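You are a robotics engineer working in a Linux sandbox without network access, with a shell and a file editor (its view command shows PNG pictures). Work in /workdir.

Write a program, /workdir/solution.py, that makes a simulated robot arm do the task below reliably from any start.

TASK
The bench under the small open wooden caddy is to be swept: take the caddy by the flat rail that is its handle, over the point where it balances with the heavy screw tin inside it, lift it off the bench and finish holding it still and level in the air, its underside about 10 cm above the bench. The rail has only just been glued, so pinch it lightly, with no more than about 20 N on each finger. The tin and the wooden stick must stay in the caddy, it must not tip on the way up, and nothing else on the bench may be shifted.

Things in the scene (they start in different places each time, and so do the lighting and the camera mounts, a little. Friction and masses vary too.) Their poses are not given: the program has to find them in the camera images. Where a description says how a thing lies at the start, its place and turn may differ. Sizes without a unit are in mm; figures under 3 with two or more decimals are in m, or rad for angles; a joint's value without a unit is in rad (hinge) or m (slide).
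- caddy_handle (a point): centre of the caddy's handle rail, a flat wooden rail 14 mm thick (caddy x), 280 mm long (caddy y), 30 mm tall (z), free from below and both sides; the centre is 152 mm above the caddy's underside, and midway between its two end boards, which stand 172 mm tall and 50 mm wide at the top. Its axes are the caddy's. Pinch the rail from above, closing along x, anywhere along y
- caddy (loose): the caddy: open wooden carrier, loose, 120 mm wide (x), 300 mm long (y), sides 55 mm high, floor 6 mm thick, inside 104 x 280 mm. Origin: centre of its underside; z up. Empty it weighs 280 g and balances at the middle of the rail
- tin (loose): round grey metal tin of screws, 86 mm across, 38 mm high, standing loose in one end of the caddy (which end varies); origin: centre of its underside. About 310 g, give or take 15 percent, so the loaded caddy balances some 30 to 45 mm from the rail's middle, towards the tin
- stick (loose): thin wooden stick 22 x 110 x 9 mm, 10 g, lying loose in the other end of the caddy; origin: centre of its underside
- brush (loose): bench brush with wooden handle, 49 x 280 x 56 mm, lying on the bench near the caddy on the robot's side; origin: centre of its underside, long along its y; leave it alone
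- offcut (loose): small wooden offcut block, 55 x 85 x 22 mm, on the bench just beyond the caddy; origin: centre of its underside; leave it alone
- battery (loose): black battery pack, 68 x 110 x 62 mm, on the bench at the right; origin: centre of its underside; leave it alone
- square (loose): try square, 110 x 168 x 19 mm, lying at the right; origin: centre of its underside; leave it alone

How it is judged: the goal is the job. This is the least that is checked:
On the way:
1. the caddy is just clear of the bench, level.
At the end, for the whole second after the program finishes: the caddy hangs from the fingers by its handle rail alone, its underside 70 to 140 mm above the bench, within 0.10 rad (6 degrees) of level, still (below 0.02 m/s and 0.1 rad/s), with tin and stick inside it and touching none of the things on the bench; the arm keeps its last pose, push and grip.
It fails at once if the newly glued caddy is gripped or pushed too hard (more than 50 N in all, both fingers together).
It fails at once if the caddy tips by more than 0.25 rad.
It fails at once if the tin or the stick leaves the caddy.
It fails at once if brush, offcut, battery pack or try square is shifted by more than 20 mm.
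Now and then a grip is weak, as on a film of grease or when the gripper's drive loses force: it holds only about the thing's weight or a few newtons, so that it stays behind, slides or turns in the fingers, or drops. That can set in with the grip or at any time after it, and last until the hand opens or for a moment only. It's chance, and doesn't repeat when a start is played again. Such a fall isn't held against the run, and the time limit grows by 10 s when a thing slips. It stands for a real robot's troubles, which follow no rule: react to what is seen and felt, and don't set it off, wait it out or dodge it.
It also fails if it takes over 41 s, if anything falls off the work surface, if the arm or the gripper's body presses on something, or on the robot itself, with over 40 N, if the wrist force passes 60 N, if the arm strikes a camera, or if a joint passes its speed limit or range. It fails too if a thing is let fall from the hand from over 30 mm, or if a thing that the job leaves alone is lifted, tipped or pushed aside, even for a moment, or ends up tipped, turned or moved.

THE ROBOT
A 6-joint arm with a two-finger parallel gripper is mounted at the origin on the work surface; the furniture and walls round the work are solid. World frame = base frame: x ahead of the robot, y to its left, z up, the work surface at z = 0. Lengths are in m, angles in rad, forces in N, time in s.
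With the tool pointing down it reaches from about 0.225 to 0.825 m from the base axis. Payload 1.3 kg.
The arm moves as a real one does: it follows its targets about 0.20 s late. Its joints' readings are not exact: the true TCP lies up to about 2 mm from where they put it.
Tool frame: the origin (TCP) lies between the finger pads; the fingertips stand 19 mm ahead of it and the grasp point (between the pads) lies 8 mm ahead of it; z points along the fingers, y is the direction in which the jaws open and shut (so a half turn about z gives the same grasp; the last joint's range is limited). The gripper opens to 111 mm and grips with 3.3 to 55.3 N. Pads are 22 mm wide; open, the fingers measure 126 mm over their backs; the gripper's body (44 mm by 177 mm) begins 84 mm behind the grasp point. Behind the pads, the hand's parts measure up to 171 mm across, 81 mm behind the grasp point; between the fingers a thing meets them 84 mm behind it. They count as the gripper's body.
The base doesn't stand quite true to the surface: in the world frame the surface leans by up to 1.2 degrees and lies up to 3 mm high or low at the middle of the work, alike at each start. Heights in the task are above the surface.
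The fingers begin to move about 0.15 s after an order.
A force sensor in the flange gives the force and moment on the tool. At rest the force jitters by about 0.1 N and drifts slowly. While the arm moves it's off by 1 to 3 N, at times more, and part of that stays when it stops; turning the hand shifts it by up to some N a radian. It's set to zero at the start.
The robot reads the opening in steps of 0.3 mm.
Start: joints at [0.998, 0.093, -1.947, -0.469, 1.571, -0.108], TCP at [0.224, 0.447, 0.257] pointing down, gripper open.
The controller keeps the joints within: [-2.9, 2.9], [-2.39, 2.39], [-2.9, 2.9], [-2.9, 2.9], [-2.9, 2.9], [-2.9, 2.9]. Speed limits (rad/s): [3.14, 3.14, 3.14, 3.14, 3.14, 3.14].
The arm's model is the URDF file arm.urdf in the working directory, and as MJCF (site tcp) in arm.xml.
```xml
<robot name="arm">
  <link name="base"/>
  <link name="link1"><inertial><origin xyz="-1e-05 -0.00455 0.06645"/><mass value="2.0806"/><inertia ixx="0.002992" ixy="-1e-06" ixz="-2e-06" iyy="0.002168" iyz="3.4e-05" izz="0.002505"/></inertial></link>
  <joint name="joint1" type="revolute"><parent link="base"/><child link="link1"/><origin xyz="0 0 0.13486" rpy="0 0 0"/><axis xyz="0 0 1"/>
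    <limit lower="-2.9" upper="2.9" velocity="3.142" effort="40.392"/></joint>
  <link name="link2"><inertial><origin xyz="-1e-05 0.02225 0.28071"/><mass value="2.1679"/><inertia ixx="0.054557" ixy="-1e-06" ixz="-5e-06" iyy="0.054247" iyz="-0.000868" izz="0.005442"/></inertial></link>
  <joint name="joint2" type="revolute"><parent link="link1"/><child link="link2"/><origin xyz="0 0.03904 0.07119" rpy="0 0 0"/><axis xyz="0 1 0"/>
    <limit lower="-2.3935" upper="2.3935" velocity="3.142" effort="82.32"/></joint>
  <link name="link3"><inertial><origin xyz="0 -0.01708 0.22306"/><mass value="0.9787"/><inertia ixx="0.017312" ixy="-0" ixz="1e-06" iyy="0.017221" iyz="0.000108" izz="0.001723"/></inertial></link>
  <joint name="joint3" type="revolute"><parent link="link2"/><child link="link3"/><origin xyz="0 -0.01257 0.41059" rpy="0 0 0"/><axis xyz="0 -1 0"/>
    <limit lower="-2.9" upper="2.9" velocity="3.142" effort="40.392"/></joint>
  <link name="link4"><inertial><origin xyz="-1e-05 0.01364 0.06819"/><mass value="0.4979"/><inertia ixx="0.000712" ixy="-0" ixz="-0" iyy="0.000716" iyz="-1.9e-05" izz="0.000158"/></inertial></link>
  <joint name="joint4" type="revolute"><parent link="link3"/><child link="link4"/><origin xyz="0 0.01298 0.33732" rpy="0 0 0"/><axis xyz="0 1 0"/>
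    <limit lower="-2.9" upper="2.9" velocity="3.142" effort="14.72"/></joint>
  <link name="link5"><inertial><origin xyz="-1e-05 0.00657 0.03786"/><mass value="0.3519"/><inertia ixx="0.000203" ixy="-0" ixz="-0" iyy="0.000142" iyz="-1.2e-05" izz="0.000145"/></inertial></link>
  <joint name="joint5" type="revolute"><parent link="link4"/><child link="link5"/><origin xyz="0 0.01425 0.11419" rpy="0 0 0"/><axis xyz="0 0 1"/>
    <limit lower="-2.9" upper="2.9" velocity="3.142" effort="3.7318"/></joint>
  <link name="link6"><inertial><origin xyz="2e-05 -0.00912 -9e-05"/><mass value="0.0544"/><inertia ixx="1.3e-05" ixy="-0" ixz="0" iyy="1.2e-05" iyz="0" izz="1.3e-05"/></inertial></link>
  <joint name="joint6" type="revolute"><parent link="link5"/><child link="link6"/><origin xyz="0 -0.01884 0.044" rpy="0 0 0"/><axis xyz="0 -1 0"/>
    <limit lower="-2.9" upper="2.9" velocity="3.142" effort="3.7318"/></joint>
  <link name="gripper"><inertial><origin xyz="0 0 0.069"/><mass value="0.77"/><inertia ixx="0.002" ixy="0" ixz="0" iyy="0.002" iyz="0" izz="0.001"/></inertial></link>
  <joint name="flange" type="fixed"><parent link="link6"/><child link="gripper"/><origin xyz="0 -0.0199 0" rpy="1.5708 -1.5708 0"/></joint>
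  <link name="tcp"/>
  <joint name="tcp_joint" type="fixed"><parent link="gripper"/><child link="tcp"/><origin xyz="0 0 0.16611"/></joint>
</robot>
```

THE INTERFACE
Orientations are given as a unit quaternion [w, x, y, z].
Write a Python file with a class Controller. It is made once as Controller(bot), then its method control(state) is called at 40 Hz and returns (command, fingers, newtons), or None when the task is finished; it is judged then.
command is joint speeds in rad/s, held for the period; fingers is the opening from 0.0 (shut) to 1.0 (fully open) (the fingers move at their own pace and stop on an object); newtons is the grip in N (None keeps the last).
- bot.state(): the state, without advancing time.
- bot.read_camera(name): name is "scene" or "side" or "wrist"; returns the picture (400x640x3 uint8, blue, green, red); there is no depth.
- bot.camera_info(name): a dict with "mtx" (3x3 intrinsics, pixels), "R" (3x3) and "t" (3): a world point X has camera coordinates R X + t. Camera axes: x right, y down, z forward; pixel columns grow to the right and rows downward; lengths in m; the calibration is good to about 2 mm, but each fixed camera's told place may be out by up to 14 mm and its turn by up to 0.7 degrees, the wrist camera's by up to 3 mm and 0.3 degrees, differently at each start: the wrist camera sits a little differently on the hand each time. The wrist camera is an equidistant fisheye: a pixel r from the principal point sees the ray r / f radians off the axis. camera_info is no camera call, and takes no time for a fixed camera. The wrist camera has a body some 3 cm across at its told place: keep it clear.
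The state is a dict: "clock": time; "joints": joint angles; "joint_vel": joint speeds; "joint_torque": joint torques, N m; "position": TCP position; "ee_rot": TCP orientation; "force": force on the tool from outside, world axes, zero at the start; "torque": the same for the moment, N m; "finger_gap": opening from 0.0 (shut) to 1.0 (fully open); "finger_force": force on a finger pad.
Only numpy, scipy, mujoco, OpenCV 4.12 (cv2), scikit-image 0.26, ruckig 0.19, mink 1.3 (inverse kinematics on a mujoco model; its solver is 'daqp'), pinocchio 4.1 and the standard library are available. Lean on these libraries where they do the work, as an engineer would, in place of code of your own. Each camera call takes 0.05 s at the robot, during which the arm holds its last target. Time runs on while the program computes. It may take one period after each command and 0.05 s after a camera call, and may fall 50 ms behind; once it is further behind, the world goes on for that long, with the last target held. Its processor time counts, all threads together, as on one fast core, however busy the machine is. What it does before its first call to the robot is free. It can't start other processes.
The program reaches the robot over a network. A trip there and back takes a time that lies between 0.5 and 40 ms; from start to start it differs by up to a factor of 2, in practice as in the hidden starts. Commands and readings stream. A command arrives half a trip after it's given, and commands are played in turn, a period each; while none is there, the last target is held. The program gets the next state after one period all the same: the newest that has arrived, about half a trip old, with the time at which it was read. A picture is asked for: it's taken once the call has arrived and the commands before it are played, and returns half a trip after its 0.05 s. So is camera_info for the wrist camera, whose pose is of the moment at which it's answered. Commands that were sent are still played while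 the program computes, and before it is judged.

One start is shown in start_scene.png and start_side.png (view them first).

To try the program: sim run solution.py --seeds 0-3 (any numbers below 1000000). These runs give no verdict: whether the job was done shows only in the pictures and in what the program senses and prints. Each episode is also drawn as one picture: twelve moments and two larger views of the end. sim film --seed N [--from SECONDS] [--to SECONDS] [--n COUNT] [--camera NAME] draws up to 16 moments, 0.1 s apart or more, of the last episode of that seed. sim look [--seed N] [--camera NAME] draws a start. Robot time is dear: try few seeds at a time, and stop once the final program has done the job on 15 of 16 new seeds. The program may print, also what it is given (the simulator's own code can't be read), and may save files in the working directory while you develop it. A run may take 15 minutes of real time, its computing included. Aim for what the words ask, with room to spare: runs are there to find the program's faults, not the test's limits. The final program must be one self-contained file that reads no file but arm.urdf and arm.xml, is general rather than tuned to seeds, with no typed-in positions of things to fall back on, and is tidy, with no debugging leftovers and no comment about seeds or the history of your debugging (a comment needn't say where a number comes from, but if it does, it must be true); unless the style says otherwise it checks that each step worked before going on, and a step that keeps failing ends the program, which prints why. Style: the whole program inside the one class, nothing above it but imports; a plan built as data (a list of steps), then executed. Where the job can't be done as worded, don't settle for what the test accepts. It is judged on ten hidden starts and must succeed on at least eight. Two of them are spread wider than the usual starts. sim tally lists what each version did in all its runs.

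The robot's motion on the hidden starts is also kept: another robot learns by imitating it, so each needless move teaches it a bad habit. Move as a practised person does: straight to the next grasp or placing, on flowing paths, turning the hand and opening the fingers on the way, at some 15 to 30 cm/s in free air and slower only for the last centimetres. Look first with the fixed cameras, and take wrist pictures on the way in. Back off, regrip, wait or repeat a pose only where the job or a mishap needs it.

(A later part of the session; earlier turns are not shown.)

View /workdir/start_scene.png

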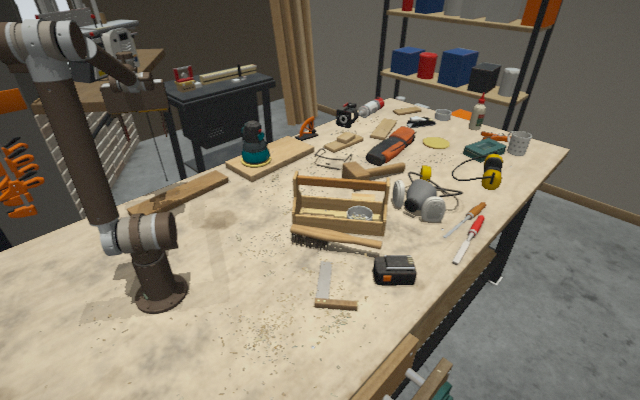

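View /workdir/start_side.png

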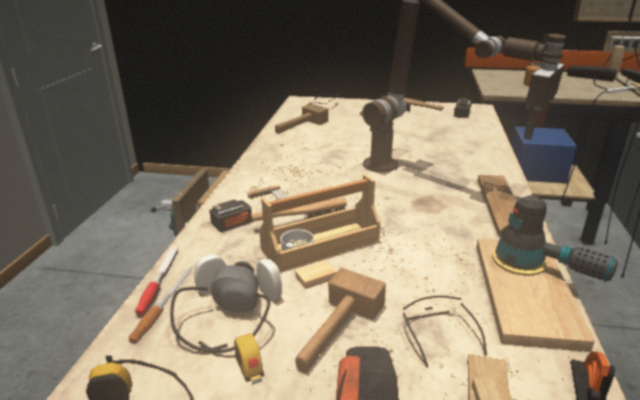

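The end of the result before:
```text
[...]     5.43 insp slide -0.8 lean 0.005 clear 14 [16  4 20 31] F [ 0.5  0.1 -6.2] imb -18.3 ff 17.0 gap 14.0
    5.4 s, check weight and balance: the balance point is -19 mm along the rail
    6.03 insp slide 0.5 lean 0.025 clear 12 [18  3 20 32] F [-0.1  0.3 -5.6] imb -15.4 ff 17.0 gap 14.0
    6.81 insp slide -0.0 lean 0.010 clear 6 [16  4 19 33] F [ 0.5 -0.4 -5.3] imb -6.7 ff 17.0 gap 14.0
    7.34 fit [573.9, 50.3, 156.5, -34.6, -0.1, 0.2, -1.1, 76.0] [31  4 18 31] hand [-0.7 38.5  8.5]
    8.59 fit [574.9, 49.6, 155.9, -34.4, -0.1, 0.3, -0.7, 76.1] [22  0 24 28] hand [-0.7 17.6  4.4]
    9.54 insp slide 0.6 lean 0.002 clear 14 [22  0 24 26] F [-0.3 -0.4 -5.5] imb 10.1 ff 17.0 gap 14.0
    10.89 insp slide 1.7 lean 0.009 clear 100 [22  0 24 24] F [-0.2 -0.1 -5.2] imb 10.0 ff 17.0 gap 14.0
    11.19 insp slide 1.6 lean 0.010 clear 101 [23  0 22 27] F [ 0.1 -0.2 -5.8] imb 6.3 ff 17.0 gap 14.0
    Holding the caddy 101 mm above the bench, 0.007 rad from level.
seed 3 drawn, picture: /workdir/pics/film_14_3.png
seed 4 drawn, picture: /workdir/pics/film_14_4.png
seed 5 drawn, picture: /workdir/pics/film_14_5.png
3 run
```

```bash
cd /workdir; cat > dev/t3.py <<'E'
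import pickle,glob,numpy as np,sys
np.set_printoptions(precision=1,suppress=True,linewidth=200)
fs=sorted(glob.glob('data/r_*'))
for f in [fs[int(a)] for a in sys.argv[3:]]:
  d=pickle.load(open(f,'rb'));print(f,len(d['states']))
  for s,(r,g,dr) in list(zip(d['states'],d['cmd']))[::3]:
    if float(sys.argv[1])<s['clock']<float(sys.argv[2]):print('%.2f'%s['clock'],(g*1e3),(s['position']-g)*1e3,'dr',dr[:5]*1e3,'F',s['force'],'T',s['torque']*100,'%.1f %.1f'%(s['finger_gap']*111,s['finger_force']))
E
python3 dev/t3.py 0 7 0; python3 dev/t3.py 3 7 1
```

View /workdir/pics/film_14_3.png

```text
data/r_1799213820740.pkl 239
0.37 [219.7 444.2 252.9] [-0.1  0.2 -0. ] dr [-0. -0.  0. -0. -0.] F [-0.3  0.2 -0.1] T [-0.5 -0.2  1.1] 110.9 0.0
0.44 [220.6 443.1 253.1] [-0.9  1.3 -0.2] dr [ 0.  0.  0. -0. -0.] F [-0.   0.3  0. ] T [-0.2  0.1  0.1] 110.9 0.0
0.52 [222.7 440.1 253.7] [-3.   4.3 -0.8] dr [ 0.3  0.2  0.2 -0.1 -0. ] F [-0.5 -0.2 -0.3] T [-0.1  0.9 -0.5] 107.6 0.0
0.59 [226.  435.4 254.6] [-6.   8.6 -1.1] dr [ 1.2  0.7  0.6 -0.2 -0.3] F [-0.5 -0.3 -0.8] T [-1.3  0.6 -0.1] 97.4 0.0
0.67 [230.7 428.9 255.9] [-9.1 14.5 -0.4] dr [ 2.8  1.3  1.6 -0.7 -0.5] F [-0.5  0.5 -1.4] T [1.4 6.7 0.2] 86.0 0.0
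0.74 [236.6 420.5 257.5] [-10.2  20.1   0.8] dr [ 4.1  2.   3.4 -1.8 -1.1] F [ 0.   0.7 -0.5] T [ 3.1 -0.4  0.5] 74.1 0.0
0.82 [243.8 410.4 259.5] [-12.6  25.1   0.7] dr [ 5.2  2.6  5.4 -3.4 -1.7] F [-0.1  0.5 -1.2] T [ 0.5  1.4 -1.2] 63.7 0.0
0.89 [252.3 398.4 261.9] [-15.5  29.8  -0.3] dr [ 6.2  3.3  7.  -5.3 -2.2] F [-0.6  1.2 -1.2] T [1.2 1.9 0.2] 60.9 0.0
0.97 [262.1 384.6 264.7] [-19.   34.   -1.8] dr [ 7.1  3.9  8.3 -7.1 -2.5] F [-0.8  0.5 -1.1] T [0.5 2.8 0.1] 60.1 0.0
1.04 [273.2 369.1 267.8] [-22.7  38.1  -3.5] dr [ 7.9  4.3  9.1 -8.6 -2.7] F [-0.7  0.7 -1.4] T [0.7 2.1 0.9] 60.1 0.0
1.12 [285.  352.4 271. ] [-26.   41.6  -4.9] dr [ 8.6  4.6  9.6 -9.8 -2.9] F [ 0.7  0.8 -1.8] T [ 0.9  1.4 -0.7] 60.1 0.0
1.19 [297.  335.5 274.3] [-28.2  43.8  -5.8] dr [  9.2   4.7   9.8 -10.7  -3.1] F [-0.9 -0.4 -1.2] T [0.1 3.4 1.1] 59.9 0.0
1.27 [309.1 318.6 277.5] [-29.5  44.8  -6.3] dr [  9.7   4.5   9.6 -11.4  -3.2] F [-0.2  1.  -0.1] T [ 0.1  1.3 -0. ] 59.9 0.0
1.34 [321.1 301.6 280.5] [-30.1  45.1  -6.4] dr [ 10.1   4.    9.2 -11.8  -3.4] F [-0.4 -0.4 -0. ] T [-1.5  1.7  0. ] 59.9 0.0
1.42 [333.2 284.7 283.4] [-30.6  45.2  -6.3] dr [ 10.3   3.2   8.6 -12.   -3.6] F [-0.3  0.3 -0.9] T [-1.5  1.9  0.9] 59.9 0.0
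1.49 [345.2 267.7 286. ] [-30.8  45.2  -6. ] dr [ 10.4   2.1   8.  -12.1  -3.7] F [-0.7  0.2 -1.5] T [-0.9  2.5  0.2] 59.9 0.0
1.57 [357.3 250.7 288.4] [-31.   45.2  -5.6] dr [ 10.4   0.9   7.3 -12.   -3.8] F [-1.4 -0.6 -0.1] T [-0.3  1.3  0.7] 59.9 0.0
1.64 [369.4 233.7 290.6] [-31.3  45.2  -5.4] dr [ 10.4  -0.4   6.6 -11.8  -4. ] F [-1.4  0.5 -0.5] T [-0.9  1.4  1. ] 59.9 0.0
1.72 [381.6 216.6 292.3] [-32.3  44.8  -6.1] dr [ 10.3  -1.7   5.4 -11.6  -4.1] F [-0.2  0.4  0.7] T [-0.1  0.7  1.4] 59.9 0.0
1.79 [393.7 199.5 293.6] [-33.7  44.3  -7.5] dr [ 10.2  -3.    3.5 -11.2  -4.1] F [-0.3 -0.9 -0.5] T [-2.7  2.1  0.5] 59.9 0.0
1.87 [405.9 182.4 294.3] [-34.5  44.2  -7.3] dr [ 10.   -4.2   1.2 -10.6  -4.2] F [-0.7 -0.  -1.8] T [-1.7  1.5  0.4] 59.9 0.0
1.94 [418.  165.3 294.4] [-34.4  44.5  -3.7] dr [  9.8  -5.9  -0.6 -10.1  -4.3] F [-0.  -1.1 -0.8] T [-0.7  0.4  1.3] 59.9 0.0
2.02 [430.2 148.2 293.7] [-33.9  44.9   0.3] dr [ 9.6 -8.2 -1.9 -9.6 -4.4] F [-1.3  1.5  0.3] T [1.  1.  0.9] 59.9 0.0
2.09 [442.3 131.2 292. ] [-33.6  45.    3.1] dr [  9.4 -10.4  -2.8  -9.   -4.6] F [-1.6 -0.1 -0.5] T [-0.9  1.9  1.3] 59.9 0.0
2.17 [454.3 114.2 289. ] [-33.6  44.9   5.6] dr [  9.1 -12.2  -3.3  -7.9  -4.8] F [-2.2  0.5 -0.5] T [-1.5  2.9  2.5] 59.9 0.0
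2.24 [466.2  97.5 284.5] [-33.4  44.6   8.5] dr [  8.7 -13.6  -3.7  -6.2  -5. ] F [-1.   0.4 -0.2] T [0.  2.8 1.4] 59.9 0.0
2.32 [477.8  81.2 277.9] [-32.4  44.   12.8] dr [  8.3 -14.8  -3.7  -4.5  -5.2] F [-0.5 -0.2 -0.9] T [-1.7  2.1  1.1] 59.9 0.0
2.39 [488.8  65.8 269. ] [-31.   42.9  18.2] dr [  7.9 -15.8  -3.4  -3.1  -5.4] F [-2.6  0.1  0.9] T [-2.   2.1  1.8] 59.9 0.0
2.47 [498.8  51.6 257.2] [-28.9  40.6  24.6] dr [  7.3 -16.6  -2.8  -1.6  -5.5] F [-1.3  0.1 -0.2] T [-0.8  2.   1.1] 59.9 0.0
2.54 [507.4  39.6 242.6] [-25.9  36.8  31.7] dr [  6.6 -17.3  -1.7  -0.3  -5.6] F [-1.4 -0.2  0.4] T [-1.9  0.8  1.1] 59.9 0.0
2.67 [514.   25.9 227.2] [-14.8  25.1  28.7] dr [  5.2 -17.4  -0.    0.7  -5.7] F [-0.8  0.7 -2.6] T [-2.2 -0.5  1.7] 59.9 0.0
2.75 [518.4  16.4 211.9] [-10.5  21.9  37.1] dr [  3.3 -17.3   2.5   1.6  -6. ] F [-0.5 -0.  -0.1] T [-3.7 -0.5  0.6] 59.9 0.0
2.83 [521.1  11.1 197.8] [-5.9 16.1 41.5] dr [  1.2 -17.5   5.7   2.2  -6.6] F [-1.1  0.9  0.8] T [-2.5 -0.4  1.9] 59.9 0.0
2.90 [522.6   8.4 185.4] [-3.6  9.8 39.2] dr [ -1.1 -17.5   8.1   2.8  -7.1] F [-1.2  0.1 -1.3] T [-2.7  0.2 -0.2] 59.9 0.0
3.02 [523.4   7.1 175.1] [-0.8 -0.6 25.3] dr [ -3.9 -17.    9.5   2.9  -8.2] F [-0.7 -0.5 -0.9] T [-3.7 -1.5  0.2] 59.9 0.0
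3.10 [523.9   6.5 167. ] [-0.7 -2.2 22. ] dr [ -6.7 -15.7   9.8   2.4 -10. ] F [-1.9 -0.8 -0.7] T [-3.   3.4  0.1] 59.9 0.0
3.17 [524.1   6.3 161.1] [ 0.3 -2.3 19.6] dr [ -8.8 -14.5  10.    1.7 -11.1] F [-0.7  1.1 -0.7] T [-0.9 -0.9  0.9] 59.9 0.0
3.25 [524.1   6.2 157.4] [ 0.4 -1.6 14.9] dr [-10.1 -13.4   9.9   0.6 -11.3] F [-1.  -0.8 -1.4] T [-3.8  2.6  1.1] 59.9 0.0
3.33 [524.2   6.2 155.8] [ 0.7 -0.   9.6] dr [-10.9 -12.2   9.5  -0.7 -10.6] F [-1.5 -0.3 -0.5] T [-2.6  1.6  2.1] 59.9 0.0
3.40 [524.2   6.2 155.6] [0.5 1.2 3.9] dr [-11.  -10.4   8.8  -2.9  -9.4] F [-1.7 -0.8 -0.7] T [-3.1  1.9  1.1] 59.9 0.0
3.48 [524.2   6.2 155.6] [ 0.2  2.8 -0.2] dr [-10.9  -9.8   8.5  -3.7  -9. ] F [-0.5  0.4 -0.5] T [-1.3  1.9  0.9] 59.9 0.0
3.55 [524.2   6.2 155.6] [ 0.2  4.7 -2.1] dr [-10.9  -9.8   8.5  -3.7  -9. ] F [-1.8  0.5 -0.2] T [-1.9  2.2  0.7] 59.9 0.0
3.62 [524.2   6.2 155.6] [ 0.2  6.8 -3.1] dr [-10.9  -9.8   8.5  -3.7  -9. ] F [-1.6  0.6 -1.5] T [7.2 1.9 1.3] 58.9 0.0
3.70 [524.2   6.2 155.6] [ 0.1  5.6 -3.7] dr [-10.9  -9.8   8.5  -3.7  -9. ] F [-1.7 -0.4 -1.1] T [-4.8  2.1  1.2] 50.2 0.0
3.77 [524.2   6.2 155.6] [ 0.   5.5 -4.1] dr [-10.9  -9.8   8.5  -3.7  -9. ] F [-1.2  0.3 -0.6] T [-1.   1.7  1.3] 38.8 0.0
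3.85 [524.2   6.2 155.6] [ 0.   6.1 -4.4] dr [-10.9  -9.8   8.5  -3.7  -9. ] F [-1.8  0.1 -0.8] T [-2.8  2.8  1.7] 27.1 0.0
3.92 [524.2   6.2 155.6] [-0.   5.9 -4.6] dr [-10.9  -9.8   8.5  -3.7  -9. ] F [-0.9  0.5 -0.6] T [-2.9  5.5  1.1] 15.2 0.4
4.00 [524.2   6.2 155.6] [-0.2  5.8 -4.7] dr [-10.9  -9.8   8.5  -3.7  -9. ] F [-1.5  0.5 -0.9] T [-1.7  0.4  1.1] 14.0 17.0
4.12 [524.2   6.2 155.8] [-0.2  5.8 -5. ] dr [-10.9  -9.8   8.5  -3.7  -9. ] F [-2.2  0.3 -0.5] T [-2.8  4.6  1.4] 14.0 17.0
4.20 [524.2   6.2 157.2] [-0.2  5.8 -6.4] dr [-10.9  -9.8   8.5  -3.7  -9. ] F [-1.9  0.3 -0.4] T [-0.9  6.1  0.9] 14.0 17.0
4.28 [524.2   6.2 159.9] [-0.2  5.8 -9.1] dr [-10.9  -9.8   8.5  -3.7  -9. ] F [-1.9  0.3 -0.4] T [-1.5  6.7  1.5] 14.0 17.0
4.35 [524.2   6.2 162.8] [ -0.2   5.8 -12. ] dr [-10.9  -9.8   8.5  -3.7  -9. ] F [-2.2  0.3 -0.6] T [-1.9 -0.4  1.4] 14.0 17.0
4.42 [524.2   6.2 164.5] [ -0.4   5.8 -13.7] dr [-10.9  -9.8   8.5  -3.7  -9. ] F [0.6 0.2 0.5] T [ -5.5 -52.8   0.9] 14.0 17.0
4.50 [524.2   6.2 164.8] [ -1.7   6.  -14. ] dr [-10.9  -9.8   8.5  -3.7  -9. ] F [-0.  -0.2 -1.5] T [ -7.9 -67.2   0.8] 14.0 17.1
4.58 [524.2   6.2 164.8] [ -3.1   6.3 -13.5] dr [-10.9  -9.8   8.5  -3.7  -9. ] F [-0.6  0.5 -3.4] T [ -7.1 -37.   -0.3] 14.0 17.1
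4.65 [524.2   6.2 164.8] [ -4.1   6.2 -13.1] dr [-10.9  -9.8   8.5  -3.7  -9. ] F [-0.9  1.  -5.4] T [ -5.7 -22.7   2. ] 14.0 17.0
4.72 [524.2   6.2 164.8] [ -4.5   6.1 -12.5] dr [-10.9  -9.8   8.5  -3.7  -9. ] F [-1.4  0.5 -6.7] T [-3.4 -0.8  2. ] 14.0 17.0
4.80 [524.2   6.2 164.8] [ -4.1   6.4 -11.4] dr [-10.9  -9.8   8.5  -3.7  -9. ] F [-1.4  0.9 -7.6] T [7.1 3.2 0. ] 14.0 17.0
4.92 [524.2   6.2 164.9] [-2.   6.  -8.1] dr [-10.9  -9.8   8.5  -3.7  -9. ] F [-0.8 -0.2 -7.5] T [ 0.8 -5.1  0.8] 14.0 17.0
5.00 [524.2   6.2 165.8] [-1.3  5.4 -7.8] dr [-10.9  -9.8   8.5  -3.7  -9. ] F [-1.6  0.  -7.8] T [-1.1 -1.   1.3] 14.0 17.0
5.08 [524.2   6.2 168.5] [ -1.1   5.5 -10. ] dr [-10.9  -9.8   8.5  -3.7  -9. ] F [-0.1 -0.  -7.5] T [ 6.4  0.  -0.2] 14.0 17.0
5.15 [524.2   6.2 173.2] [ -0.8   5.5 -13.6] dr [-10.9  -9.8   8.5  -3.7  -9. ] F [-1.   0.3 -8. ] T [ 7.3 -1.4  1. ] 14.0 17.0
5.22 [524.2   6.2 179.9] [ -0.5   5.1 -18.1] dr [-10.9  -9.8   8.5  -3.7  -9. ] F [-1.1  0.2 -8. ] T [2.2 0.2 1.2] 14.0 17.0
5.30 [524.2   6.2 188.5] [ -0.5   5.1 -23.3] dr [-10.9  -9.8   8.5  -3.7  -9. ] F [-0.9  0.2 -7.7] T [3.4 1.2 1.1] 14.0 17.0
5.38 [524.2   6.2 199. ] [ -0.4   5.3 -28.5] dr [-10.9  -9.8   8.5  -3.7  -9. ] F [-0.9  0.  -7.9] T [8.4 0.7 0.7] 14.0 17.0
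5.45 [524.2   6.2 210.2] [ -0.1   5.1 -32.5] dr [-10.9  -9.8   8.5  -3.7  -9. ] F [-0.4 -0.2 -7. ] T [4.4 0.5 0.5] 14.0 17.0
5.53 [524.2   6.2 221.3] [  0.2   5.  -34.7] dr [-10.9  -9.8   8.5  -3.7  -9. ] F [-0.7  0.6 -7.8] T [ 3.2 -0.6  0.9] 14.0 17.0
5.60 [524.2   6.2 231.3] [  0.4   5.1 -34.7] dr [-10.9  -9.8   8.5  -3.7  -9. ] F [-1.  -0.1 -7.6] T [5.5 0.3 0.7] 14.0 17.0
5.67 [524.2   6.2 239.5] [  0.7   5.  -32.3] dr [-10.9  -9.8   8.5  -3.7  -9. ] F [-0.5 -0.1 -5.9] T [5.1 0.4 0.5] 14.0 17.0
5.75 [524.2   6.2 245.7] [  0.9   4.9 -28.1] dr [-10.9  -9.8   8.5  -3.7  -9. ] F [-0.7  0.3 -6.5] T [2.8 0.8 1.1] 14.0 17.0
5.83 [524.2   6.2 249.9] [  1.1   5.  -23. ] dr [-10.9  -9.8   8.5  -3.7  -9. ] F [-0.6  0.6 -7.3] T [6.5 0.1 0.9] 14.0 17.0
5.90 [524.2   6.2 252.1] [  1.1   5.  -17.7] dr [-10.9  -9.8   8.5  -3.7  -9. ] F [-1.7  0.6 -6.9] T [5.5 1.  0.5] 14.0 17.0
5.97 [524.2   6.2 252.7] [  1.1   4.9 -12.6] dr [-10.9  -9.8   8.5  -3.7  -9. ] F [-0.7  0.6 -6.7] T [3.  1.5 0.9] 14.0 17.0
6.05 [524.2   6.2 252.7] [ 1.   5.  -8.9] dr [-10.9  -9.8   8.5  -3.7  -9. ] F [-1.3  0.6 -6.2] T [6.5 1.3 1.5] 14.0 17.0
6.12 [524.2   6.2 252.7] [ 0.9  5.  -7. ] dr [-10.9  -9.8   8.5  -3.7  -9. ] F [-1.2  0.6 -7. ] T [6.1 0.5 1.4] 14.0 17.0
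6.20 [524.2   6.2 252.7] [ 0.7  5.  -6.3] dr [-10.9  -9.8   8.5  -3.7  -9. ] F [-0.9  0.2 -6.6] T [4.5 1.2 0.6] 14.0 17.0
6.33 [524.2   6.2 252.7] [ 0.7  5.1 -5.7] dr [-10.9  -9.8   8.5  -3.7  -9. ] F [-0.8  0.4 -6.6] T [ 7.5 -0.   0.8] 14.0 17.0
6.40 [524.2   6.2 252.7] [ 0.8  5.  -5.5] dr [-10.9  -9.8   8.5  -3.7  -9. ] F [-0.8  0.5 -6.9] T [6.6 0.4 1. ] 14.0 17.0
6.47 [524.2   6.2 252.7] [ 0.9  4.9 -5.3] dr [-10.9  -9.8   8.5  -3.7  -9. ] F [-1.2  0.1 -6.6] T [3.8 0.5 0.4] 14.0 17.0
data/r_1799213828895.pkl 417
3.01 [581.1  75.9 171. ] [-4.7 -3.9 23.8] dr [-10.  -15.8   8.1   2.   -8.3] F [ 1.4 -1.6 -0.2] T [-9.1 -6.2  3.6] 59.9 0.0
3.08 [588.4  80.4 164.4] [-11.3  -8.8  19.5] dr [-12.1 -15.    7.2   0.8  -8.2] F [-0.2 -0.  -0.5] T [-1.3  2.8 -1.4] 59.9 0.0
3.16 [591.9  82.6 159.6] [-10.9  -9.9  16.3] dr [-14.  -14.7   5.3  -1.   -8.1] F [ 1.5 -1.9  2. ] T [-7.8 -7.   3.3] 59.9 0.0
3.23 [593.3  83.6 156.8] [-10.8  -9.1   7.5] dr [-15.3 -14.    2.8  -3.4  -8.8] F [ 1.1 -1.   0.2] T [-6.8 -2.9  3.8] 59.9 0.0
3.31 [593.8  83.9 155.9] [-8.2 -3.4  0.8] dr [-15.3 -12.1   0.8  -5.3  -9.7] F [ 0.7 -0.8  0.3] T [-4.5 -5.1  2.2] 59.9 0.0
3.38 [594.   84.  155.9] [-4.2  3.  -1.7] dr [-14.2  -9.3   0.4  -7.3  -8.3] F [ 1.2 -0.6  0.3] T [-5.6 -7.9  1.5] 59.9 0.0
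3.46 [594.   84.1 155.9] [-2.2  8.2 -2.9] dr [-11.7  -6.2   0.9  -9.   -7.8] F [ 0.3 -0.9 -0.7] T [-5.8 -7.9  2.8] 59.9 0.0
3.53 [594.1  84.1 155.9] [-1.2 11.8 -2.7] dr [ -7.9  -3.6   1.8 -10.2  -6.4] F [ 0.2 -0.2 -0.1] T [-4.8 -2.8  1.1] 59.9 0.0
3.61 [594.1  84.1 155.9] [ 0.3  8.4 -1.7] dr [ -5.2  -1.7   3.  -11.   -5.8] F [ 0.5 -0.2  0.3] T [-3.9 -4.5  1.4] 59.9 0.0
3.68 [594.1  84.1 155.9] [ 0.9  5.6 -1.4] dr [ -3.3  -0.3   4.1 -11.5  -7.2] F [ 1.1 -0.6  0.3] T [-7.7 -6.2  0.8] 59.9 0.0
3.76 [594.1  84.1 155.9] [ 0.9  6.4 -1.5] dr [ -1.7   0.9   5.  -11.9  -7.6] F [ 0.2 -0.9 -0.3] T [-6.6 -1.   2.8] 59.9 0.0
3.83 [594.1  84.1 155.9] [ 0.9  7.  -1.4] dr [ -0.3   1.9   5.8 -12.2  -6.5] F [ 0.9 -0.6 -0.2] T [-3.8 -4.1  4.9] 59.9 0.0
3.91 [594.1  84.1 155.9] [ 1.2  4.4 -1.5] dr [  0.4   2.6   6.2 -12.3  -5.7] F [ 1.2 -0.5 -0.4] T [-4.9 -8.   2.1] 59.9 0.0
3.98 [594.1  84.1 155.9] [ 1.2  2.1 -1.7] dr [  0.4   2.6   6.2 -12.3  -5.7] F [ 1.3 -0.2  0.7] T [-2.5 -3.6  1.9] 59.9 0.0
4.06 [594.1  84.1 155.9] [ 1.3  0.7 -1. ] dr [  0.4   2.6   6.2 -12.3  -5.7] F [ 1.  -0.2  0.5] T [-2.8 -3.7  1.1] 59.9 0.0
4.13 [594.1  84.1 155.9] [ 1.5 -0.4  0.4] dr [  0.4   2.6   6.2 -12.3  -5.7] F [ 0.6 -0.2 -0.3] T [-3.8 -6.1  2.2] 53.5 0.0
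4.21 [594.1  84.1 155.9] [ 1.5 -1.   1.2] dr [  0.4   2.6   6.2 -12.3  -5.7] F [ 1.  -0.5 -0.2] T [-3.7 -6.1  1.7] 42.9 0.0
4.28 [594.1  84.1 155.9] [ 1.6 -1.3  1.9] dr [  0.4   2.6   6.2 -12.3  -5.7] F [ 0.8 -0.3 -0.1] T [-3.9 -4.3  2.3] 31.2 0.0
4.36 [594.1  84.1 155.9] [ 1.5 -1.3  2.3] dr [  0.4   2.6   6.2 -12.3  -5.7] F [-2.6 -0.7  4.3] T [ 1.6 65.4  0.2] 19.3 1.6
4.43 [594.1  84.1 155.9] [ 1.2 -0.7  2.2] dr [  0.4   2.6   6.2 -12.3  -5.7] F [2.7 0.2 0.6] T [15.  -5.1  2.8] 14.0 17.0
4.56 [594.1  84.1 156. ] [ 1.1 -1.2  2.1] dr [  0.4   2.6   6.2 -12.3  -5.7] F [2.5 0.2 0.7] T [ 21.6 -10.    1.8] 14.0 17.0
4.63 [594.1  84.1 156.9] [ 1.  -1.2  1.2] dr [  0.4   2.6   6.2 -12.3  -5.7] F [2.9 0.  0.8] T [ 19.6 -15.    3. ] 14.0 17.0
4.71 [594.1  84.1 159.5] [ 0.7 -1.4 -1.4] dr [  0.4   2.6   6.2 -12.3  -5.7] F [ 2.4 -0.   0.6] T [ 21.9 -10.7   1. ] 14.0 17.0
4.78 [594.1  84.1 163.2] [ 0.3 -1.4 -5. ] dr [  0.4   2.6   6.2 -12.3  -5.7] F [ 2.7 -0.1 -0.9] T [ 23.6 -30.6   1.8] 14.0 17.0
4.86 [594.1  84.1 166.9] [-1.1 -2.  -8.9] dr [  0.4   2.6   6.2 -12.3  -5.7] F [ 1.7 -0.  -2.5] T [ 20.1 -26.8   0.5] 14.0 17.0
4.93 [594.1  84.1 170.1] [ -2.9  -1.8 -11.9] dr [  0.4   2.6   6.2 -12.3  -5.7] F [ 0.8  0.6 -4.4] T [ 23.8 -32.9  -9.2] 14.0 17.0
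5.01 [594.1  84.1 171.8] [ -4.7  -2.7 -12.4] dr [  0.4   2.6   6.2 -12.3  -5.7] F [ 1.2  0.4 -4.7] T [  6.2 -14.6  -1.7] 14.0 17.0
5.08 [594.1  84.1 172. ] [ -5.7  -3.3 -10.9] dr [  0.4   2.6   6.2 -12.3  -5.7] F [ 0.4  0.3 -6.2] T [-3.1  4.3  0.1] 14.0 17.0
5.16 [594.1  84.1 172. ] [-4.  -2.6 -6.6] dr [  0.4   2.6   6.2 -12.3  -5.7] F [ 1.3 -0.7 -4.9] T [-1.5 -5.4  2.7] 14.0 17.0
5.23 [594.1  84.1 172. ] [-1.8 -1.7 -2.3] dr [  0.4   2.6   6.2 -12.3  -5.7] F [ 1.4 -0.1 -4.7] T [  9.8 -17.5   3.8] 14.0 17.0
5.31 [594.1  84.1 172. ] [-1.1 -2.2 -0.5] dr [  0.4   2.6   6.2 -12.3  -5.7] F [ 1.9 -0.6 -6.1] T [  0.7 -22.5   0.9] 14.0 17.0
5.38 [594.1  84.1 172. ] [-1.2 -2.5 -0.4] dr [  0.4   2.6   6.2 -12.3  -5.7] F [ 1.4 -0.3 -6.3] T [ -3.1 -13.5   0.7] 14.0 17.0
5.51 [594.1  84.1 172. ] [-0.8 -1.6  0.3] dr [  0.4   2.6   6.2 -12.3  -5.7] F [ 1.2 -1.  -5.9] T [  1.4 -12.7   5.6] 14.0 17.0
5.58 [594.1  84.1 171.2] [-0.4 -2.1  1.6] dr [  0.4   2.6   6.2 -12.3  -5.7] F [ 1.6 -0.9 -6.2] T [ -5.4 -16.6   5.2] 14.0 17.0
5.66 [594.1  84.1 170.2] [-0.3 -1.9  2.7] dr [  0.4   2.6   6.2 -12.3  -5.7] F [ 1.  -1.1 -6.1] T [ -4.9 -12.3   6. ] 14.0 17.0
5.73 [594.1  84.1 169.9] [-0.4 -1.6  2.9] dr [  0.4   2.6   6.2 -12.3  -5.7] F [ 1.6 -0.5 -5.6] T [  4.5 -12.3   5. ] 14.0 17.0
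5.81 [594.1  84.1 169.9] [-0.3 -2.   3. ] dr [  0.4   2.6   6.2 -12.3  -5.7] F [ 0.9 -1.5 -5.4] T [ -7.  -11.2   5.3] 14.0 17.0
5.88 [594.1  84.1 169.9] [-0.3 -1.9  3. ] dr [  0.4   2.6   6.2 -12.3  -5.7] F [ 0.7 -0.5 -5.3] T [-2.2 -3.1  2.8] 14.0 17.0
5.96 [594.1  84.1 169.9] [ 0.2 -1.6  3.4] dr [  0.4   2.6   6.2 -12.3  -5.7] F [ 0.9  0.4 -5.2] T [10.7 -9.4  0.1] 14.0 17.0
6.03 [594.1  84.1 169.9] [ 0.6 -2.   3.7] dr [  0.4   2.6   6.2 -12.3  -5.7] F [ 1.2 -0.  -5.6] T [  1.4 -13.6  -0.5] 14.0 17.0
6.16 [594.1  84.1 169.4] [ 0.6 -1.6  4.1] dr [  0.4   2.6   6.2 -12.3  -5.7] F [ 0.8 -0.1 -5.6] T [ 7.  -6.   1.2] 14.0 17.0
6.23 [594.1  84.1 167.8] [ 0.8 -1.9  6. ] dr [  0.4   2.6   6.2 -12.3  -5.7] F [ 0.6 -0.5 -5.6] T [ -0.4 -11.1   1.7] 14.0 17.0
6.31 [594.1  84.1 166. ] [ 1.  -1.9  7.9] dr [  0.4   2.6   6.2 -12.3  -5.7] F [ 0.8 -0.3 -6.1] T [-1.3 -6.2  0.7] 14.0 17.0
6.38 [594.1  84.1 164.2] [ 1.5 -1.6 10.2] dr [  0.4   2.6   6.2 -12.3  -5.7] F [ 0.7  0.1 -5.7] T [ 6.8 -3.5 -0.1] 14.0 17.0
6.46 [594.1  84.1 163.1] [ 2.8 -1.8 11.2] dr [  0.4   2.6   6.2 -12.3  -5.7] F [ 1.6  0.5 -5.2] T [  4.9 -19.1  -1.8] 14.0 17.0
6.53 [594.1  84.1 163. ] [ 2.5 -1.8  9. ] dr [  0.4   2.6   6.2 -12.3  -5.7] F [ 1.3 -0.2 -5.3] T [  0.8 -12.6   0.9] 14.0 17.0
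6.61 [594.1  84.1 163. ] [ 1.1 -1.6  5.4] dr [  0.4   2.6   6.2 -12.3  -5.7] F [ 0.6 -0.1 -6.8] T [ 6.3 -3.7  0.8] 14.0 17.0
6.68 [594.1  84.1 163. ] [ 0.5 -1.9  3.3] dr [  0.4   2.6   6.2 -12.3  -5.7] F [ 1.3 -0.7 -5.3] T [-3.9 -4.7  3.7] 14.0 17.0
6.76 [594.1  84.1 163. ] [ 0.7 -1.9  2.9] dr [  0.4   2.6   6.2 -12.3  -5.7] F [ 1.5 -1.  -4.9] T [ -1.6 -11.7   3.2] 14.0 17.0
6.89 [594.1  84.1 163. ] [ 0.4 -1.9  2.1] dr [ -0.1   2.1   6.5 -12.   -5.7] F [ 0.7 -0.2 -5.3] T [ 0.4 -4.8  1.2] 14.0 17.0
6.97 [594.1  84.1 163. ] [ 0.2 -1.9  1.7] dr [ -0.7   1.6   6.6 -11.5  -5.8] F [ 1.   0.1 -5.5] T [ 3.  -8.7  0.4] 14.0 17.0
```

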